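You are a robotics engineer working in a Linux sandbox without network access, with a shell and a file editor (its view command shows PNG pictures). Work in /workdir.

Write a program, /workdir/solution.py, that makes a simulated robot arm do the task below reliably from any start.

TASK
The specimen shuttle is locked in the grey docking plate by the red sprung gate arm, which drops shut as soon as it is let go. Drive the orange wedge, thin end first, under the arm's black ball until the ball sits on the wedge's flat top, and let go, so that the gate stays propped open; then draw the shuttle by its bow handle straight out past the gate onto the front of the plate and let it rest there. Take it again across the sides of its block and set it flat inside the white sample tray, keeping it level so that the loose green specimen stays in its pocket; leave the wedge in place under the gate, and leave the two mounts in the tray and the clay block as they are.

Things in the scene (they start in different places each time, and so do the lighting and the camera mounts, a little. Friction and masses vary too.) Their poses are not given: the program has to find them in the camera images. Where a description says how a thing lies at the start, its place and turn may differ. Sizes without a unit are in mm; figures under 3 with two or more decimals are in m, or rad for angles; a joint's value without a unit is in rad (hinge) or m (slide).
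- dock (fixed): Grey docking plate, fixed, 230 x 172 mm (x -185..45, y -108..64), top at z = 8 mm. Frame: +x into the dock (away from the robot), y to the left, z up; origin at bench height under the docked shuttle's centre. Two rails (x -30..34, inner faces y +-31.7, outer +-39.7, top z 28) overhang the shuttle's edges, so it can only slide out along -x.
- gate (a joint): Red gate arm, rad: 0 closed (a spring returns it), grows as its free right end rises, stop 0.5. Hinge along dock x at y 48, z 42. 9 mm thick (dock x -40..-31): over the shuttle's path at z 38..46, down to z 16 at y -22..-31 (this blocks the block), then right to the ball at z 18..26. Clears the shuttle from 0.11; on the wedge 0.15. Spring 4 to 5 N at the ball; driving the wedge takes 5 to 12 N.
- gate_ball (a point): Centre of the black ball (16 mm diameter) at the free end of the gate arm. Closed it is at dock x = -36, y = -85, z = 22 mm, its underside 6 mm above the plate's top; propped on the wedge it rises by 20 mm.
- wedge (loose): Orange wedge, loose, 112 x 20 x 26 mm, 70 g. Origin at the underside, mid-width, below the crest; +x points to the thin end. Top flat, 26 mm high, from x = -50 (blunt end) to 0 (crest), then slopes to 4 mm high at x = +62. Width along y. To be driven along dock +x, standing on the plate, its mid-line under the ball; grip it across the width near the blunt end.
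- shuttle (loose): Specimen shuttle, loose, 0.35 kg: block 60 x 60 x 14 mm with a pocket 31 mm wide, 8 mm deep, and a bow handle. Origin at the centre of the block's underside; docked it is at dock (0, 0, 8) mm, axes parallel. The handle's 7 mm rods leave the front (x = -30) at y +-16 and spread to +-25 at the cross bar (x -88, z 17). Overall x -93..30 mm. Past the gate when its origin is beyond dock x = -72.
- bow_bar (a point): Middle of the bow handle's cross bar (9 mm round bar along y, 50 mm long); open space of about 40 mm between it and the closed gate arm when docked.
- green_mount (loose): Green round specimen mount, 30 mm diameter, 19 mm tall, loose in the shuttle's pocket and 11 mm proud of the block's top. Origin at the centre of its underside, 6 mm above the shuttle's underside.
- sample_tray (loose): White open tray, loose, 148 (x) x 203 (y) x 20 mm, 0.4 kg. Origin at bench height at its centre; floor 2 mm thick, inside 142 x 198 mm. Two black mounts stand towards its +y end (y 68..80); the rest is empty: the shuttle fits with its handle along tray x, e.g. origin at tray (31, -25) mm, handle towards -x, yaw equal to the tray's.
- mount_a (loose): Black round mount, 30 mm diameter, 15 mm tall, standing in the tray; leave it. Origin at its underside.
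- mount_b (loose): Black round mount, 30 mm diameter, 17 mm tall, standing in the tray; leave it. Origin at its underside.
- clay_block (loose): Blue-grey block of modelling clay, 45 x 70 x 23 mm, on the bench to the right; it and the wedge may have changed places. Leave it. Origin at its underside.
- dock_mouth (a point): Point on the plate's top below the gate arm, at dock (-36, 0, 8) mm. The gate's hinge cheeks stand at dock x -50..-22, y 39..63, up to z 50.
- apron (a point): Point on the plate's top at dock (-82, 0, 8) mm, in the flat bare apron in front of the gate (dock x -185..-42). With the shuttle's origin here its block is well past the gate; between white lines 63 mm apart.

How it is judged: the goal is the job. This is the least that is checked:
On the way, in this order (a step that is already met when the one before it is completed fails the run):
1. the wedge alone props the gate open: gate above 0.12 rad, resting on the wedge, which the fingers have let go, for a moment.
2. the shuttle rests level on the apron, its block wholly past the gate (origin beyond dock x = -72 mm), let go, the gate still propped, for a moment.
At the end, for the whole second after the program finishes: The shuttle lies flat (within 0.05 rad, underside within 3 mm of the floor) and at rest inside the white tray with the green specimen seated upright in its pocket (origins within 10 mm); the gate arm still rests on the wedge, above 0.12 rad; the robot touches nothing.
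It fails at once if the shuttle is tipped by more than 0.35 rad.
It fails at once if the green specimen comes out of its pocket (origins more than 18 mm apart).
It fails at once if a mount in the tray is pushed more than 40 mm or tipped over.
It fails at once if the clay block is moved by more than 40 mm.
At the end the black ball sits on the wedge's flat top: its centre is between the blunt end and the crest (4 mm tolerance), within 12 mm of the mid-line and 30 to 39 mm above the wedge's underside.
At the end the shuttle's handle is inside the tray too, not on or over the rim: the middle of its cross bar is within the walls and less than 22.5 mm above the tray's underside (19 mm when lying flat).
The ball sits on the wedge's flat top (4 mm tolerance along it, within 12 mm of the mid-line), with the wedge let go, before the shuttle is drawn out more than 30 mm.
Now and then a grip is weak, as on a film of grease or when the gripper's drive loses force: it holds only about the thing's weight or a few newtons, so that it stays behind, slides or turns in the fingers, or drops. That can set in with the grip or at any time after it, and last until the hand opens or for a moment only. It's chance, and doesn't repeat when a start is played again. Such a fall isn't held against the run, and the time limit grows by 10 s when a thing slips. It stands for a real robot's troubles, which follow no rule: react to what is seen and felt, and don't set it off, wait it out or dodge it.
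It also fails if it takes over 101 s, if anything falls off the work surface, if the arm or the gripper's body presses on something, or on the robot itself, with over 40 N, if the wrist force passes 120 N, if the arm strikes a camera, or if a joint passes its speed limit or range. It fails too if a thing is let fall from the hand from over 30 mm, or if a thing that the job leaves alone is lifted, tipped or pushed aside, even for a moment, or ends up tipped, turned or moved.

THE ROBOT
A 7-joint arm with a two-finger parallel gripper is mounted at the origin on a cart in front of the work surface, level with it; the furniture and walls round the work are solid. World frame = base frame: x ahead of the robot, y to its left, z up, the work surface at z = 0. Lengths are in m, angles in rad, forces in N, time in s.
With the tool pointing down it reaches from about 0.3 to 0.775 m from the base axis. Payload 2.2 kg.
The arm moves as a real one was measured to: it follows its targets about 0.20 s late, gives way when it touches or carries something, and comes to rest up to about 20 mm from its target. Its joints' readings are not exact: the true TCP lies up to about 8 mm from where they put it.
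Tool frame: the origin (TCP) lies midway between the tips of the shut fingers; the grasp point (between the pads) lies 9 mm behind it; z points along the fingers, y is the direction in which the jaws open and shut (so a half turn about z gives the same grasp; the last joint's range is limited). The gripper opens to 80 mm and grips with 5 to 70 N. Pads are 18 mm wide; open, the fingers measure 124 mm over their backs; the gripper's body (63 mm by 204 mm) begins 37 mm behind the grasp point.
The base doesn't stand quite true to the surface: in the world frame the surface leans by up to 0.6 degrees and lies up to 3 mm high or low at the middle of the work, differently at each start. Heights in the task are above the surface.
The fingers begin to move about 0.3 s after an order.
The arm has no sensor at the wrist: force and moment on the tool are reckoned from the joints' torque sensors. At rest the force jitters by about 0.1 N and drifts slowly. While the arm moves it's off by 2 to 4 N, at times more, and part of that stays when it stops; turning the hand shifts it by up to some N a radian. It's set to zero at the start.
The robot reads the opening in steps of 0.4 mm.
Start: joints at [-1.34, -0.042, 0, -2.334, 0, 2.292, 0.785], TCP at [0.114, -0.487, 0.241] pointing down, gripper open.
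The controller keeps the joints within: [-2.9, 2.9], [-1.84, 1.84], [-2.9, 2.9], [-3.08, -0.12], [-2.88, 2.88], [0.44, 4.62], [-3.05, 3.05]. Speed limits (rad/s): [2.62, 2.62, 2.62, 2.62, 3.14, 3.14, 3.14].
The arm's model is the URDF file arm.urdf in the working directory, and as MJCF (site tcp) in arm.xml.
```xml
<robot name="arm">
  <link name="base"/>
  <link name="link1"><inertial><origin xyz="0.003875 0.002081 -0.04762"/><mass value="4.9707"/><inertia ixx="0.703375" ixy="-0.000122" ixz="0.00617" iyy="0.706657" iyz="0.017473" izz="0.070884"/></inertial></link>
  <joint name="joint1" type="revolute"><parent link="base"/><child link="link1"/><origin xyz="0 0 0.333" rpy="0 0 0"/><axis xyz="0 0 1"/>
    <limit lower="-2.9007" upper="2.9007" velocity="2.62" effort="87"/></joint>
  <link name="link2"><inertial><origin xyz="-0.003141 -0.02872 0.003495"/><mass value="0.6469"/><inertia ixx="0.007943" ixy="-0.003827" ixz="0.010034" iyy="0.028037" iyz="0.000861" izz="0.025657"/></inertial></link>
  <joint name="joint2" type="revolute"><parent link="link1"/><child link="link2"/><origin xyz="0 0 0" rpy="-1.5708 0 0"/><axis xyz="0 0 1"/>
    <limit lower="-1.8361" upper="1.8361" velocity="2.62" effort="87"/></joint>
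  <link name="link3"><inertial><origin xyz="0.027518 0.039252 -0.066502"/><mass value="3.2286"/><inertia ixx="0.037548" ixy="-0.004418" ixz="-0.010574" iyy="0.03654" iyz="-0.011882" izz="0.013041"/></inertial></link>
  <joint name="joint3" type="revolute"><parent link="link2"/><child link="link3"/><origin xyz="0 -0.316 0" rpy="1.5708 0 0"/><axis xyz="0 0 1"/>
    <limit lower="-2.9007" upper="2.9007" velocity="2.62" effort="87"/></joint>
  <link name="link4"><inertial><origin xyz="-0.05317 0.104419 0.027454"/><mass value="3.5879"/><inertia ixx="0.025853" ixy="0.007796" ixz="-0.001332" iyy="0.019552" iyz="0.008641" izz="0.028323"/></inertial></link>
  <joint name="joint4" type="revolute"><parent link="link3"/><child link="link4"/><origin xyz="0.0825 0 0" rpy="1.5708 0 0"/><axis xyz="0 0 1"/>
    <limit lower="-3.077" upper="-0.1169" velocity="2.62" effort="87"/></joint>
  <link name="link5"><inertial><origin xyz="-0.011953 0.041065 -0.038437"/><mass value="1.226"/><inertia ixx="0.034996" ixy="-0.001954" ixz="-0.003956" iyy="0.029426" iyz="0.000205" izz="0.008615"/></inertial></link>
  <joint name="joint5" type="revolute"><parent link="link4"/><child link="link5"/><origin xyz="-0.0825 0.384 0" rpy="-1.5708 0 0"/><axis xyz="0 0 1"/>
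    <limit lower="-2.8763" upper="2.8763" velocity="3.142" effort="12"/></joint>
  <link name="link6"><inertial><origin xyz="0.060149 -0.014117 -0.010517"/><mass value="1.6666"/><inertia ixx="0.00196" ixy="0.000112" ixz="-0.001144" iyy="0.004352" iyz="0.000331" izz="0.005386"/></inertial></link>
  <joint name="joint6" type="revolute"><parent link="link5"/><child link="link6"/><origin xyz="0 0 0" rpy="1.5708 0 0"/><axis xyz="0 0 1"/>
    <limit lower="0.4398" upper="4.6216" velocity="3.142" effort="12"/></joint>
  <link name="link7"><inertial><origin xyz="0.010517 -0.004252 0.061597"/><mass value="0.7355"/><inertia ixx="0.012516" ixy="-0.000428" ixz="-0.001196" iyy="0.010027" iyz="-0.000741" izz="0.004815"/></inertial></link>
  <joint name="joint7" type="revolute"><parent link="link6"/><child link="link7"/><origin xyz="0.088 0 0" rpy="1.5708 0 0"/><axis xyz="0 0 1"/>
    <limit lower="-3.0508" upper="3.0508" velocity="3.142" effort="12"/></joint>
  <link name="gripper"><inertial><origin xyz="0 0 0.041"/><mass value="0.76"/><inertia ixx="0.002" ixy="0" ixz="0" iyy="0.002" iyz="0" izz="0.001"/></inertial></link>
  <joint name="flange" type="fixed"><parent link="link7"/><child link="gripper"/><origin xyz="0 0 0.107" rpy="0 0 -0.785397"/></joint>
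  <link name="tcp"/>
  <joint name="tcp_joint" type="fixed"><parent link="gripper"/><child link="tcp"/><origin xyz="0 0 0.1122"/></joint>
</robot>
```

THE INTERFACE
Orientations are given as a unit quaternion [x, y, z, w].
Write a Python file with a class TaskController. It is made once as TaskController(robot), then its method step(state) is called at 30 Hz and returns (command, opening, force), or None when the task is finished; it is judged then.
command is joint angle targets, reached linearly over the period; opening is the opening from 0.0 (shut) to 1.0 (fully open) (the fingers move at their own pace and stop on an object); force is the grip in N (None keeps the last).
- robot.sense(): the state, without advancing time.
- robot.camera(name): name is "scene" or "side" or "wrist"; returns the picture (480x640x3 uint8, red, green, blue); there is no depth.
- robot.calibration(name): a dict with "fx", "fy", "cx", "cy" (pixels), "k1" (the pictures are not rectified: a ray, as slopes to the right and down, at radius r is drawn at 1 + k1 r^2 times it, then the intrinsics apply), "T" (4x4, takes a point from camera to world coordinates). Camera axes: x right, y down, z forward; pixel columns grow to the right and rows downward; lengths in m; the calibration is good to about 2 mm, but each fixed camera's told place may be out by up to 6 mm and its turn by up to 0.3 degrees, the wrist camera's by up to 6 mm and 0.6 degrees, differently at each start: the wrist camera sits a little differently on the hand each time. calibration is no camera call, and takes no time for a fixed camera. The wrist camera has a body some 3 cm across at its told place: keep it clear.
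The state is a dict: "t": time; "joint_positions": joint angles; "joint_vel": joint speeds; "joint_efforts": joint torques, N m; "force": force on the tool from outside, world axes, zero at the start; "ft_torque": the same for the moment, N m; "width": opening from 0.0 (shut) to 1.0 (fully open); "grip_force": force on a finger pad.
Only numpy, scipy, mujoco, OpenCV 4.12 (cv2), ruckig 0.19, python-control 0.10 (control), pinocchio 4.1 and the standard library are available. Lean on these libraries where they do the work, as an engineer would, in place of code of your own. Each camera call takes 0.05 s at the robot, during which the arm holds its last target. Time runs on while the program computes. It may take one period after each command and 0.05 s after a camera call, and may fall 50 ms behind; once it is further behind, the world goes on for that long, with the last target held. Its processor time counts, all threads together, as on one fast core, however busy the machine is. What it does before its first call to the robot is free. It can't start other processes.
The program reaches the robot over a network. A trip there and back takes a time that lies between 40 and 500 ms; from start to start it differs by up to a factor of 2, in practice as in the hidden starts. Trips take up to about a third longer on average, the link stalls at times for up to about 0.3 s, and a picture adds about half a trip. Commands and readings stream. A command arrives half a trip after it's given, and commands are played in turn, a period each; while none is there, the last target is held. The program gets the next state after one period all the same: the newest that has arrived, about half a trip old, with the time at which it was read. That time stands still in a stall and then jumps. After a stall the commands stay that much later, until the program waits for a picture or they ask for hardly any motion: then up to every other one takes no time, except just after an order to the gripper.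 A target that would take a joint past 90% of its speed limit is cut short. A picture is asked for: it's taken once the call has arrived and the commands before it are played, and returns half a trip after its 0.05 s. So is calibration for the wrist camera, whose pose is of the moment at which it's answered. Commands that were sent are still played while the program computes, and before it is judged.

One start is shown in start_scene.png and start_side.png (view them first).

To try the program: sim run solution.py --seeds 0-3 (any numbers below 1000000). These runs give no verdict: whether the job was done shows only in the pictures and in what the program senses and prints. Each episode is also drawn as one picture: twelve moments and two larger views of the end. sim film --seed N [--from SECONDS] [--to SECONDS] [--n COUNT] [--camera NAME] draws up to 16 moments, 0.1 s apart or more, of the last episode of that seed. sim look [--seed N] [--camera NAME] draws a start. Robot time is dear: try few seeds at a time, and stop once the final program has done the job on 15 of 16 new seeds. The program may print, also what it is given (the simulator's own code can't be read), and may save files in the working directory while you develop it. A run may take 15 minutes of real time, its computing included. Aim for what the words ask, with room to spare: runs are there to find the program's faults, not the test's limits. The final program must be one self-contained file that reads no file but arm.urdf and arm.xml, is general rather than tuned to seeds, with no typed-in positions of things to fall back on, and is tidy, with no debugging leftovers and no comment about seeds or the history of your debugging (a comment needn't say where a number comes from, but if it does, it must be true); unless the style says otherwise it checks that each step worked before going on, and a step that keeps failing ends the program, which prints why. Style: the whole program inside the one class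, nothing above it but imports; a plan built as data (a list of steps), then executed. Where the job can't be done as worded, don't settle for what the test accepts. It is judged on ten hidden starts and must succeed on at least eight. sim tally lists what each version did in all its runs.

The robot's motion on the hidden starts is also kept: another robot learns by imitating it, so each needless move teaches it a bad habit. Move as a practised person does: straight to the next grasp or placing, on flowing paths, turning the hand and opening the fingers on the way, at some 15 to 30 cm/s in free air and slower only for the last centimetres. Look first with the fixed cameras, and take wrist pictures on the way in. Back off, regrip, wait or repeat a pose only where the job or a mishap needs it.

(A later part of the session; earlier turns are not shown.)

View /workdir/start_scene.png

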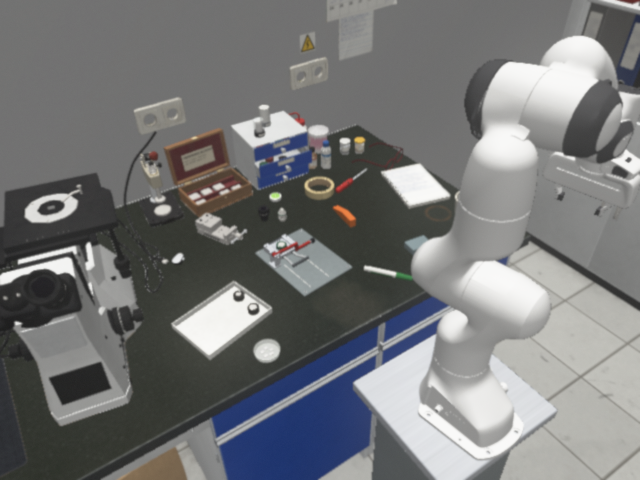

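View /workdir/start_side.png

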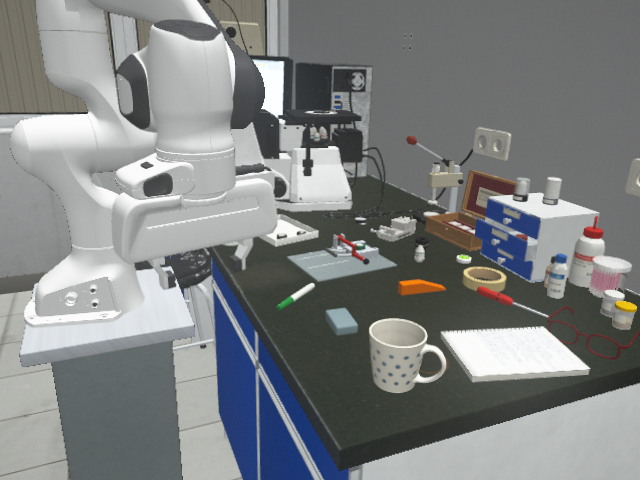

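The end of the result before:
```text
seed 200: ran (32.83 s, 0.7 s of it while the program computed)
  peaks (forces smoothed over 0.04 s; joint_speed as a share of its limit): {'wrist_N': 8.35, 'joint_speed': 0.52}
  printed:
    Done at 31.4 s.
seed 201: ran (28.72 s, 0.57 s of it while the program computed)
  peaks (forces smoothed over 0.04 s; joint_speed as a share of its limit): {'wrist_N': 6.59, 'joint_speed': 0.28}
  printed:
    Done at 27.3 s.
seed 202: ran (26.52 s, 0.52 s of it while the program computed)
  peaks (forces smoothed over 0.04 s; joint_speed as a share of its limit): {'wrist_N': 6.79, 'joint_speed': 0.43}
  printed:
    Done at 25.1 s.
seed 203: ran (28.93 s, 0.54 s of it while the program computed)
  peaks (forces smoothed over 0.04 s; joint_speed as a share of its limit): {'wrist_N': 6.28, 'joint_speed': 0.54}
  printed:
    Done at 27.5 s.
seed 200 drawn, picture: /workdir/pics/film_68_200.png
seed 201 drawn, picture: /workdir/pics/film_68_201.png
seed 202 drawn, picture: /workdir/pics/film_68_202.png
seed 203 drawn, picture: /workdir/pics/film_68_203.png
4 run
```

```bash
cd /workdir && cat > ends.py <<'E'
import sys,glob,cv2,numpy as np,os
o=[]
for s in sys.argv[1:]:
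    f=max(glob.glob(f'pics/film_*_{s}.png'),key=os.path.getmtime);im=cv2.imread(f)[675:].copy()
    z=cv2.resize(im[170:320,800:1000],(600,450),interpolation=cv2.INTER_CUBIC)
    im=np.hstack([im,z]);cv2.putText(im,s,(10,440),0,1,(0,255,255),2);o.append(im)
cv2.imwrite('m.png',np.vstack(o))
E
python ends.py 200 201 202 203
```

View /workdir/m.png

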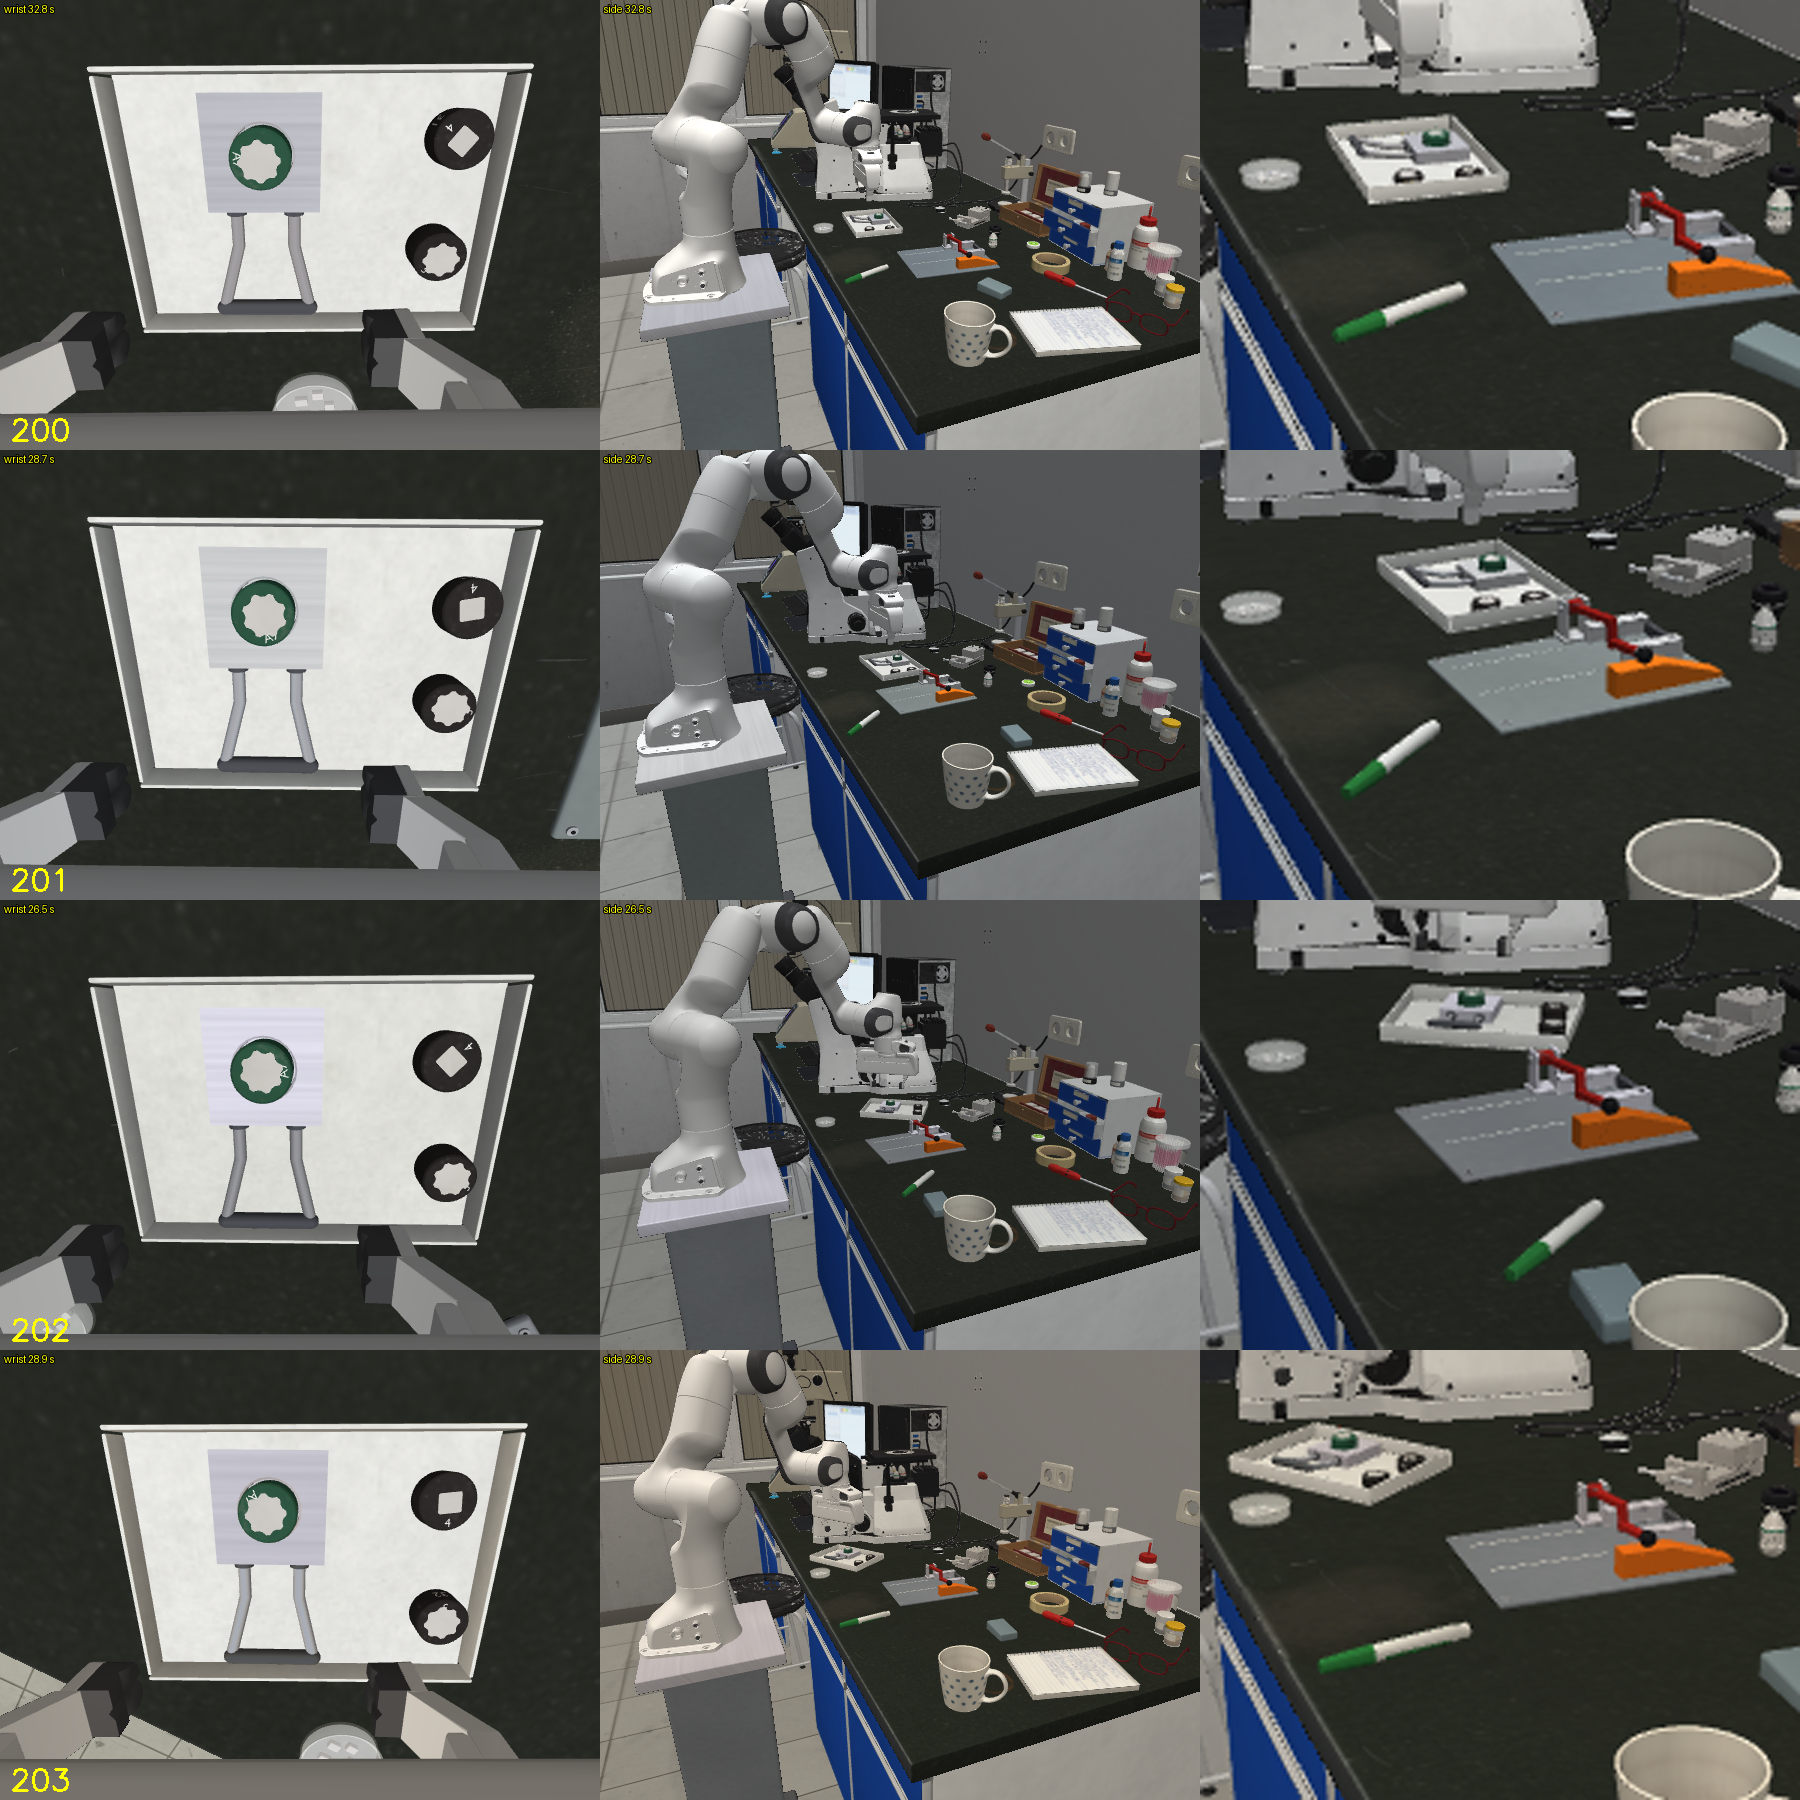

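```bash
cd /workdir && sim run solution.py --seeds 204-209 | grep -v drawn; python ends.py 204 205 206 207 208 209
```

View /workdir/m.png

```text
seed 204: ran (27.03 s, 0.52 s of it while the program computed)
  peaks (forces smoothed over 0.04 s; joint_speed as a share of its limit): {'wrist_N': 7.37, 'joint_speed': 0.34}
  printed:
    Done at 25.6 s.
seed 205: ran (35.63 s, 0.57 s of it while the program computed)
  peaks (forces smoothed over 0.04 s; joint_speed as a share of its limit): {'wrist_N': 5.9, 'joint_speed': 0.52}
  printed:
    8.4 s, carry wedge: the grip went weak
    Done at 34.2 s.
seed 206: ran (27.97 s, 0.46 s of it while the program computed)
  peaks (forces smoothed over 0.04 s; joint_speed as a share of its limit): {'wrist_N': 7.78, 'joint_speed': 0.52}
  printed:
    Done at 26.5 s.
seed 207: ran (44.21 s, 0.56 s of it while the program computed)
  peaks (forces smoothed over 0.04 s; joint_speed as a share of its limit): {'wrist_N': 9.04, 'joint_speed': 0.39}
  printed:
    13.1 s, leave wedge: the ball is not on the wedge's flat top
    17.8 s, carry wedge: the grip went weak
    Done at 42.8 s.
seed 208: ran (31.8 s, 0.71 s of it while the program computed)
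  peaks (forces smoothed over 0.04 s; joint_speed as a share of its limit): {'wrist_N': 5.99, 'joint_speed': 0.43}
  printed:
    19.6 s, carry shuttle: it slipped out of the fingers
    Done at 30.4 s.
seed 209: ran (30.93 s, 0.53 s of it while the program computed)
  peaks (forces smoothed over 0.04 s; joint_speed as a share of its limit): {'wrist_N': 6.35, 'joint_speed': 0.52}
  printed:
    Done at 29.5 s.
6 run
```

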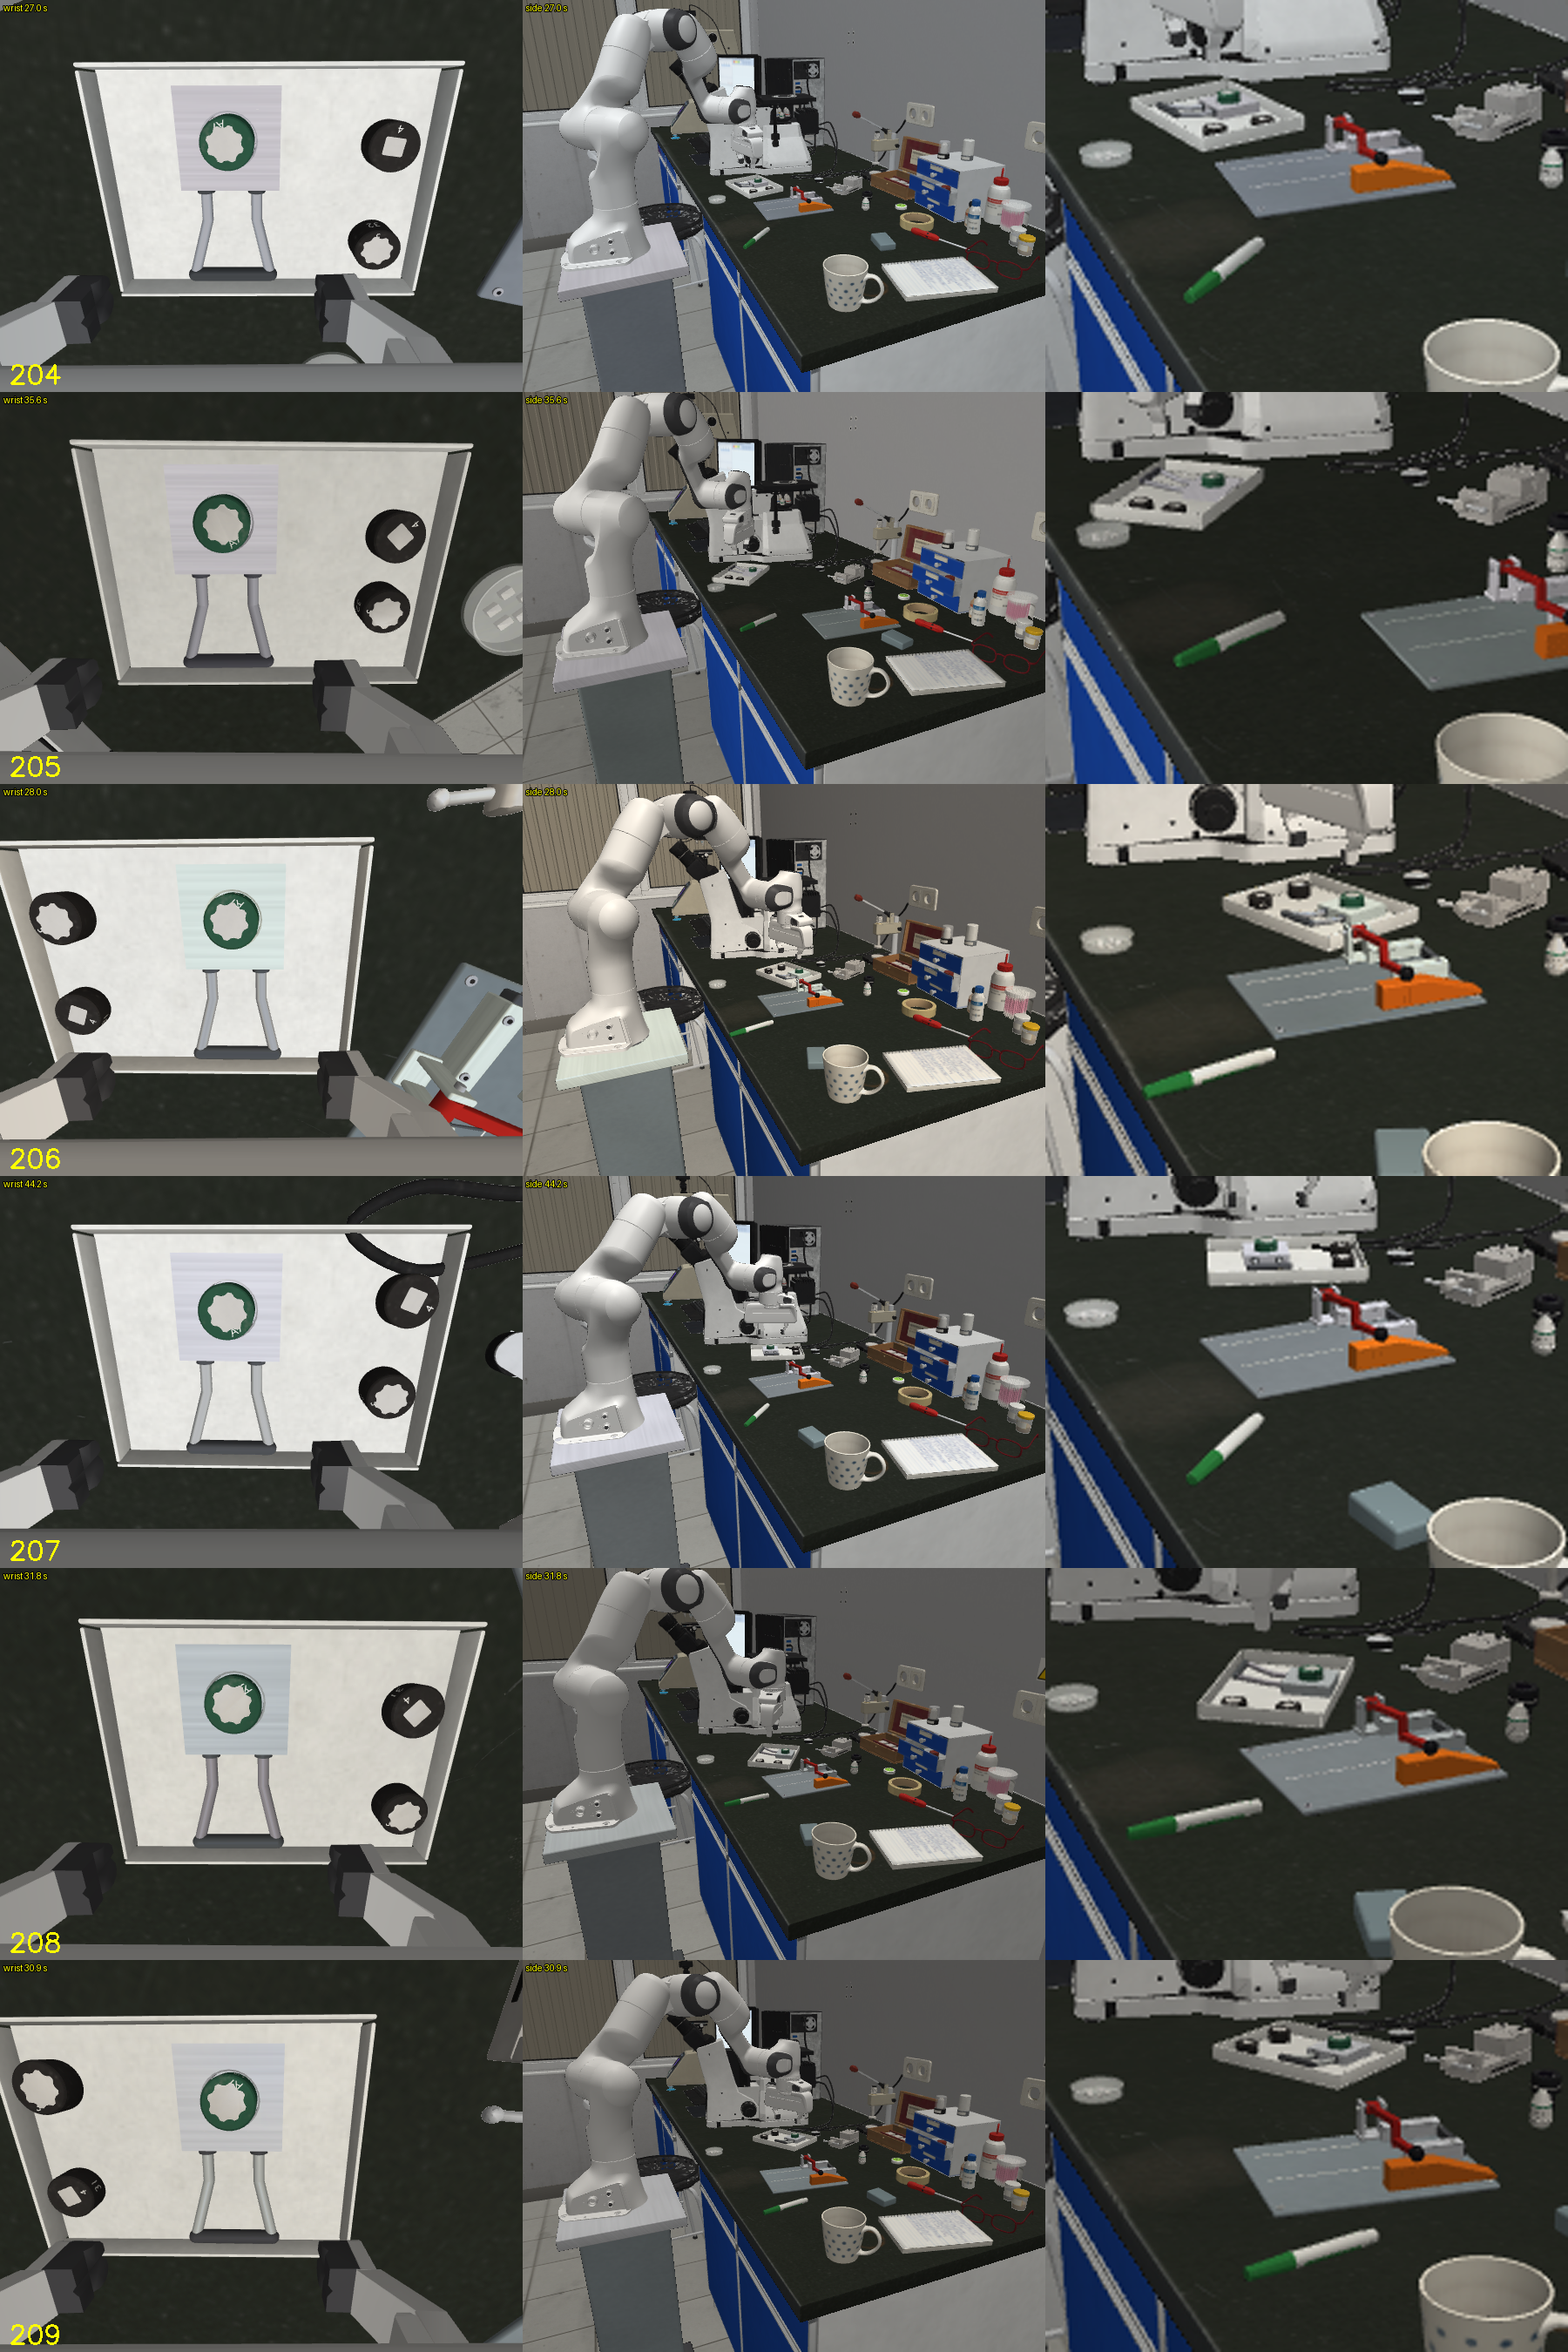

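```bash
cd /workdir && sim run solution.py --seeds 210-215 | grep -v drawn; python ends.py 210 211 212 213 214 215; sim tally | tail -4
```

View /workdir/m.png

```text
seed 210: ran (27.7 s, 0.47 s of it while the program computed)
  peaks (forces smoothed over 0.04 s; joint_speed as a share of its limit): {'wrist_N': 6.9, 'joint_speed': 0.52}
  printed:
    6.4 s, carry wedge: the grip went weak
    Done at 26.3 s.
seed 211: ran (35.45 s, 0.77 s of it while the program computed)
  peaks (forces smoothed over 0.04 s; joint_speed as a share of its limit): {'wrist_N': 8.94, 'joint_speed': 0.34}
  printed:
    20.2 s, carry shuttle: it slipped out of the fingers
    Done at 34.0 s.
seed 212: ran (28.02 s, 0.48 s of it while the program computed)
  peaks (forces smoothed over 0.04 s; joint_speed as a share of its limit): {'wrist_N': 6.55, 'joint_speed': 0.51}
  printed:
    Done at 26.6 s.
seed 213: ran (27.89 s, 0.49 s of it while the program computed)
  peaks (forces smoothed over 0.04 s; joint_speed as a share of its limit): {'wrist_N': 7.7, 'joint_speed': 0.52}
  printed:
    Done at 26.5 s.
seed 214: ran (28.91 s, 0.53 s of it while the program computed)
  peaks (forces smoothed over 0.04 s; joint_speed as a share of its limit): {'wrist_N': 7.87, 'joint_speed': 0.4}
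  printed:
    Done at 27.4 s.
seed 215: ran (27.57 s, 0.48 s of it while the program computed)
  peaks (forces smoothed over 0.04 s; joint_speed as a share of its limit): {'wrist_N': 7.04, 'joint_speed': 0.44}
  printed:
    Done at 26.1 s.
6 run
version 16, dev.py: 1 runs, on seeds 102; peak wrist force 24 N, highest fall 0 mm, largest shift of a thing to be left alone 0 mm
version 17, dev.py: 4 runs, on seeds 102,1024,1067,1107; peak wrist force 9 N, highest fall 0 mm, largest shift of a thing to be left alone 0 mm
version 18, dev.py: 4 runs, on seeds 102,1047,1089,1107; peak wrist force 8 N, highest fall 1 mm, largest shift of a thing to be left alone 0 mm
version 19, solution.py as it stands: 16 runs, on seeds 200-215; peak wrist force 9 N, highest fall 5 mm, largest shift of a thing to be left alone 0 mm
```

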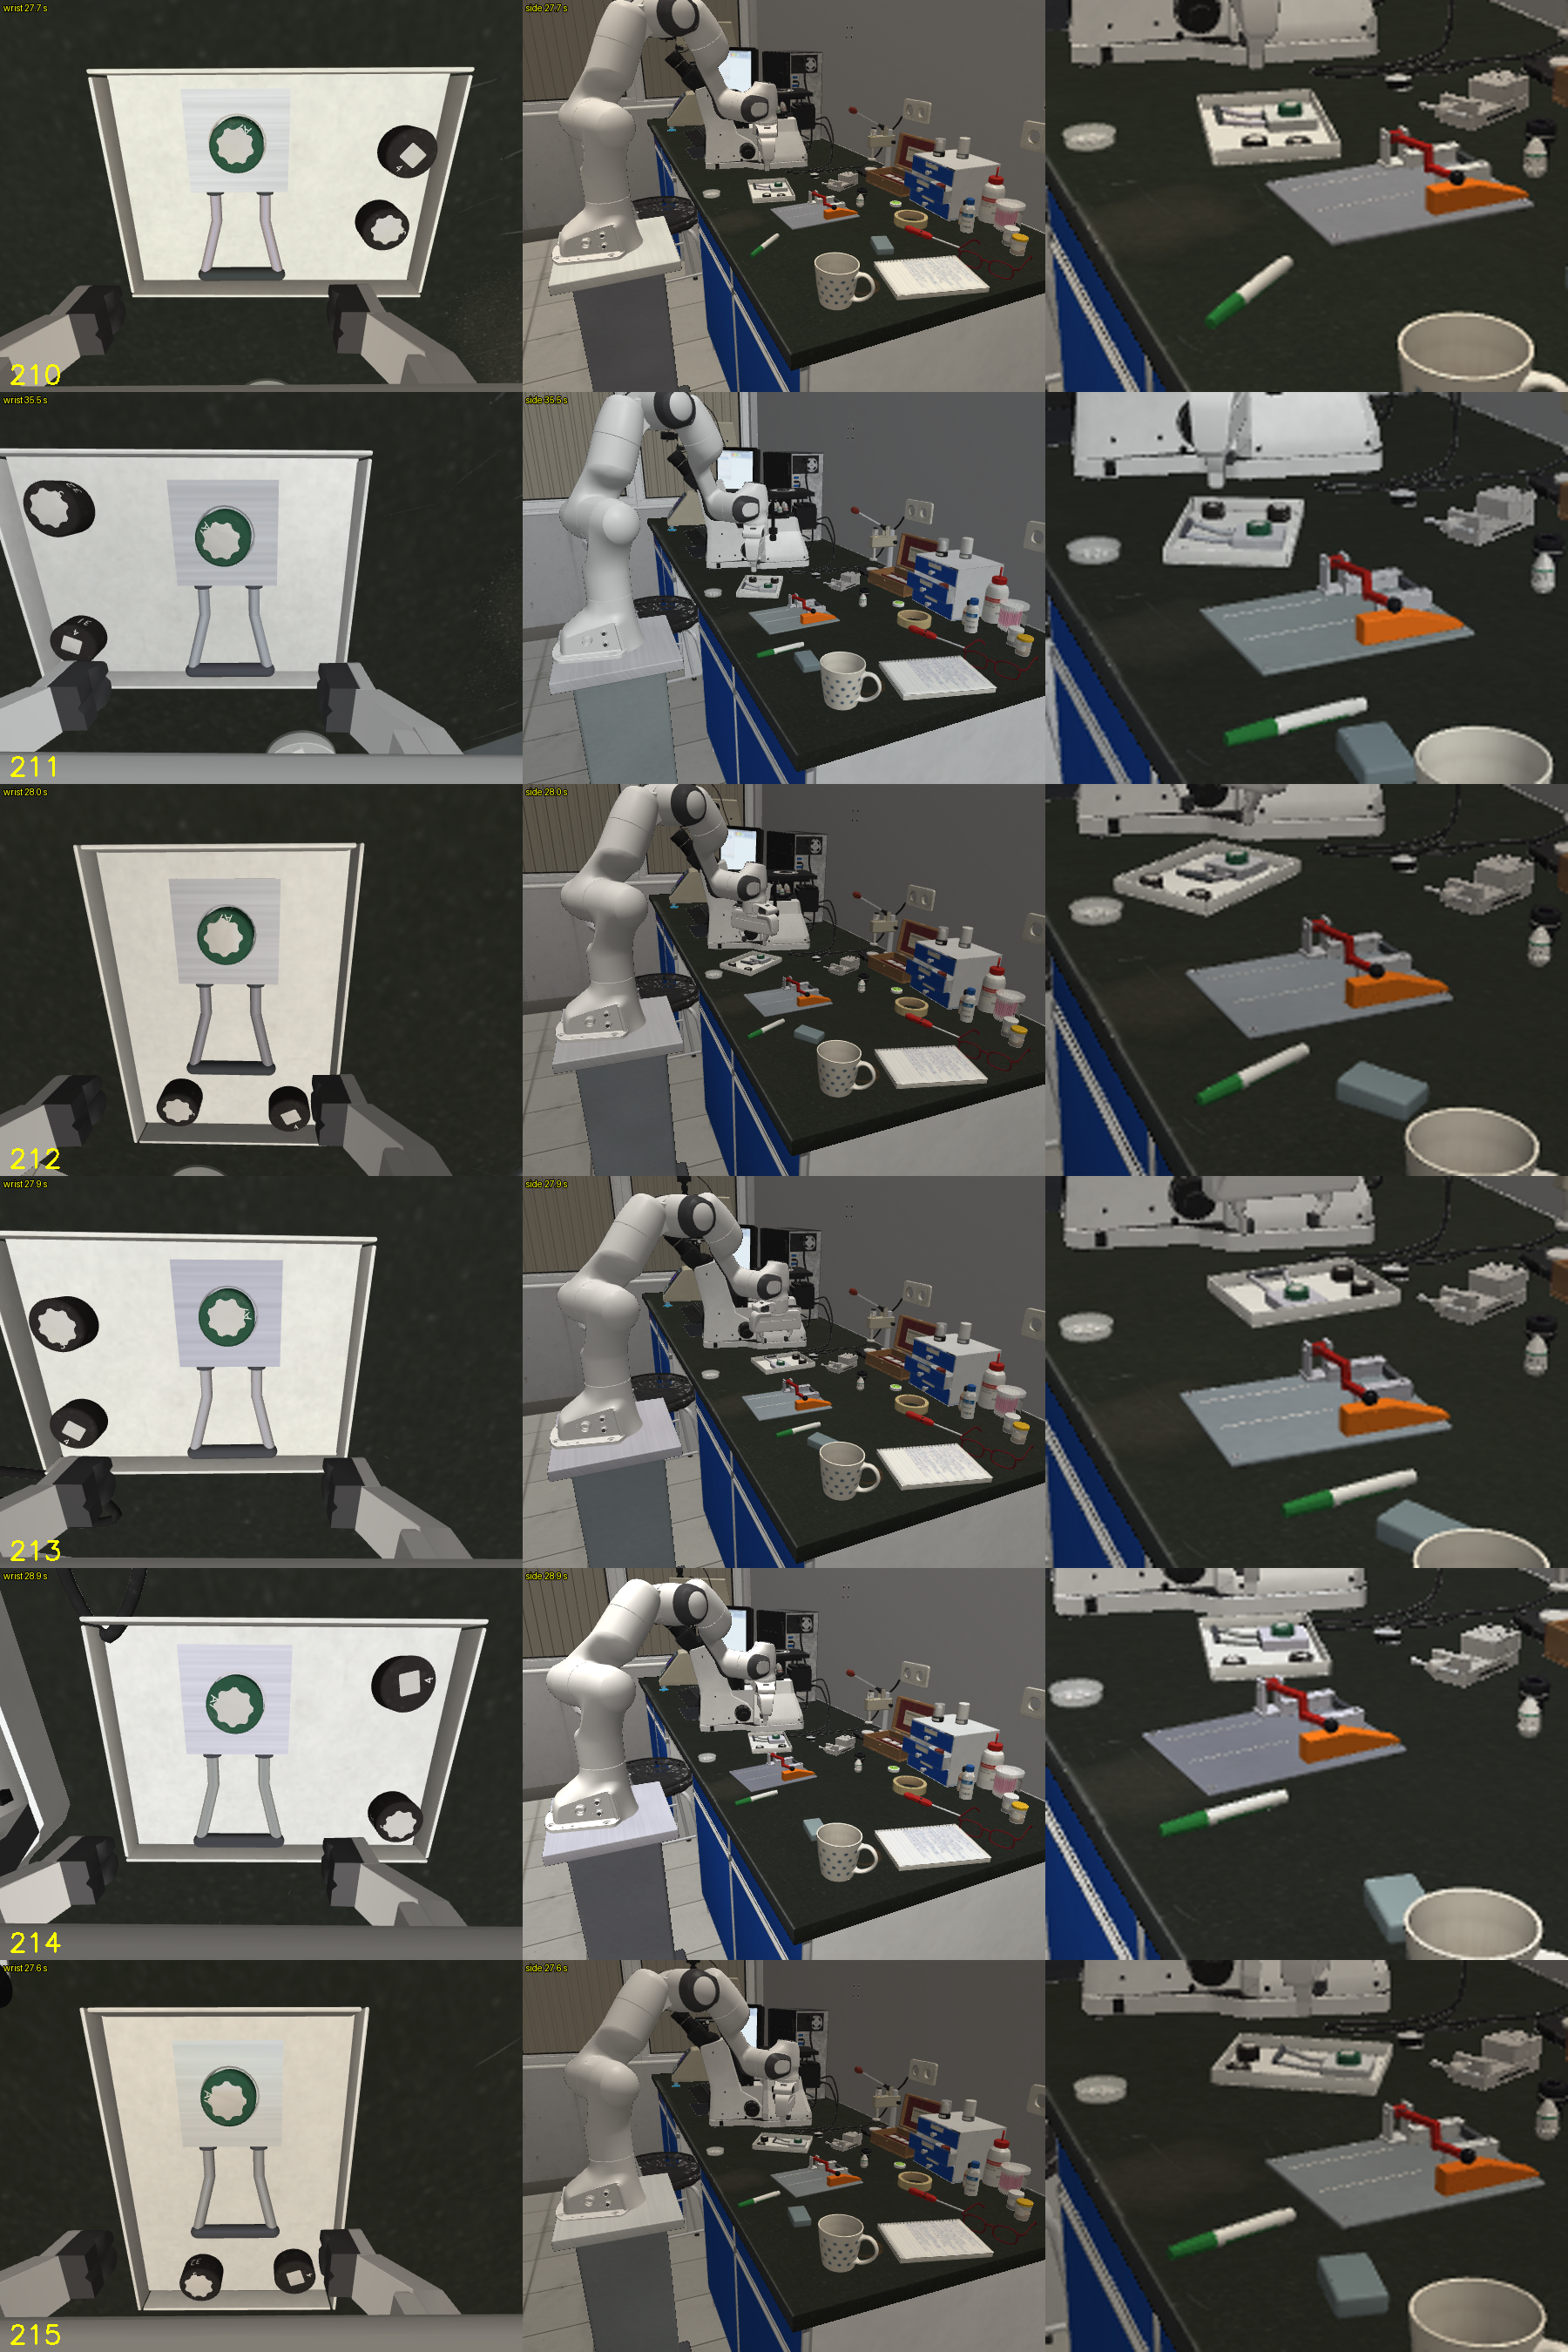

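```bash
cd /workdir && sim tally; grep -niE "seed|debug|todo|open\(|pickle" solution.py; wc -l solution.py
```

```text
versions 1-7: 44 runs
version 8, dev_b.py: 1 runs, on seeds 14; peak wrist force 30 N, highest fall 2 mm, largest shift of a thing to be left alone 0 mm
version 9, dev_c.py: 1 runs, on seeds 15; peak wrist force 6 N, highest fall 15 mm, largest shift of a thing to be left alone 0 mm
version 10, dev_b.py: 1 runs, on seeds 14; peak wrist force 7 N, highest fall 16 mm, largest shift of a thing to be left alone 0 mm
version 11, dev_a.py: 1 runs, on seeds 16; peak wrist force 35 N, highest fall 0 mm, largest shift of a thing to be left alone 0 mm
version 12, dev_a.py: 1 runs, on seeds 16; peak wrist force 8 N, highest fall 1 mm, largest shift of a thing to be left alone 0 mm
version 13, dev_a.py: 1 runs, on seeds 16; peak wrist force 8 N, highest fall 8 mm, largest shift of a thing to be left alone 0 mm
version 14, dev_a.py: 1 runs, on seeds 16; peak wrist force 17 N, highest fall 9 mm, largest shift of a thing to be left alone 0 mm
version 15, solution.py: 4 runs, on seeds 100-103; peak wrist force 25 N, highest fall 1 mm, largest shift of a thing to be left alone 0 mm
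version 16, dev.py: 1 runs, on seeds 102; peak wrist force 24 N, highest fall 0 mm, largest shift of a thing to be left alone 0 mm
version 17, dev.py: 4 runs, on seeds 102,1024,1067,1107; peak wrist force 9 N, highest fall 0 mm, largest shift of a thing to be left alone 0 mm
version 18, dev.py: 4 runs, on seeds 102,1047,1089,1107; peak wrist force 8 N, highest fall 1 mm, largest shift of a thing to be left alone 0 mm
version 19, solution.py as it stands: 16 runs, on seeds 200-215; peak wrist force 9 N, highest fall 5 mm, largest shift of a thing to be left alone 0 mm
1093 solution.py
```

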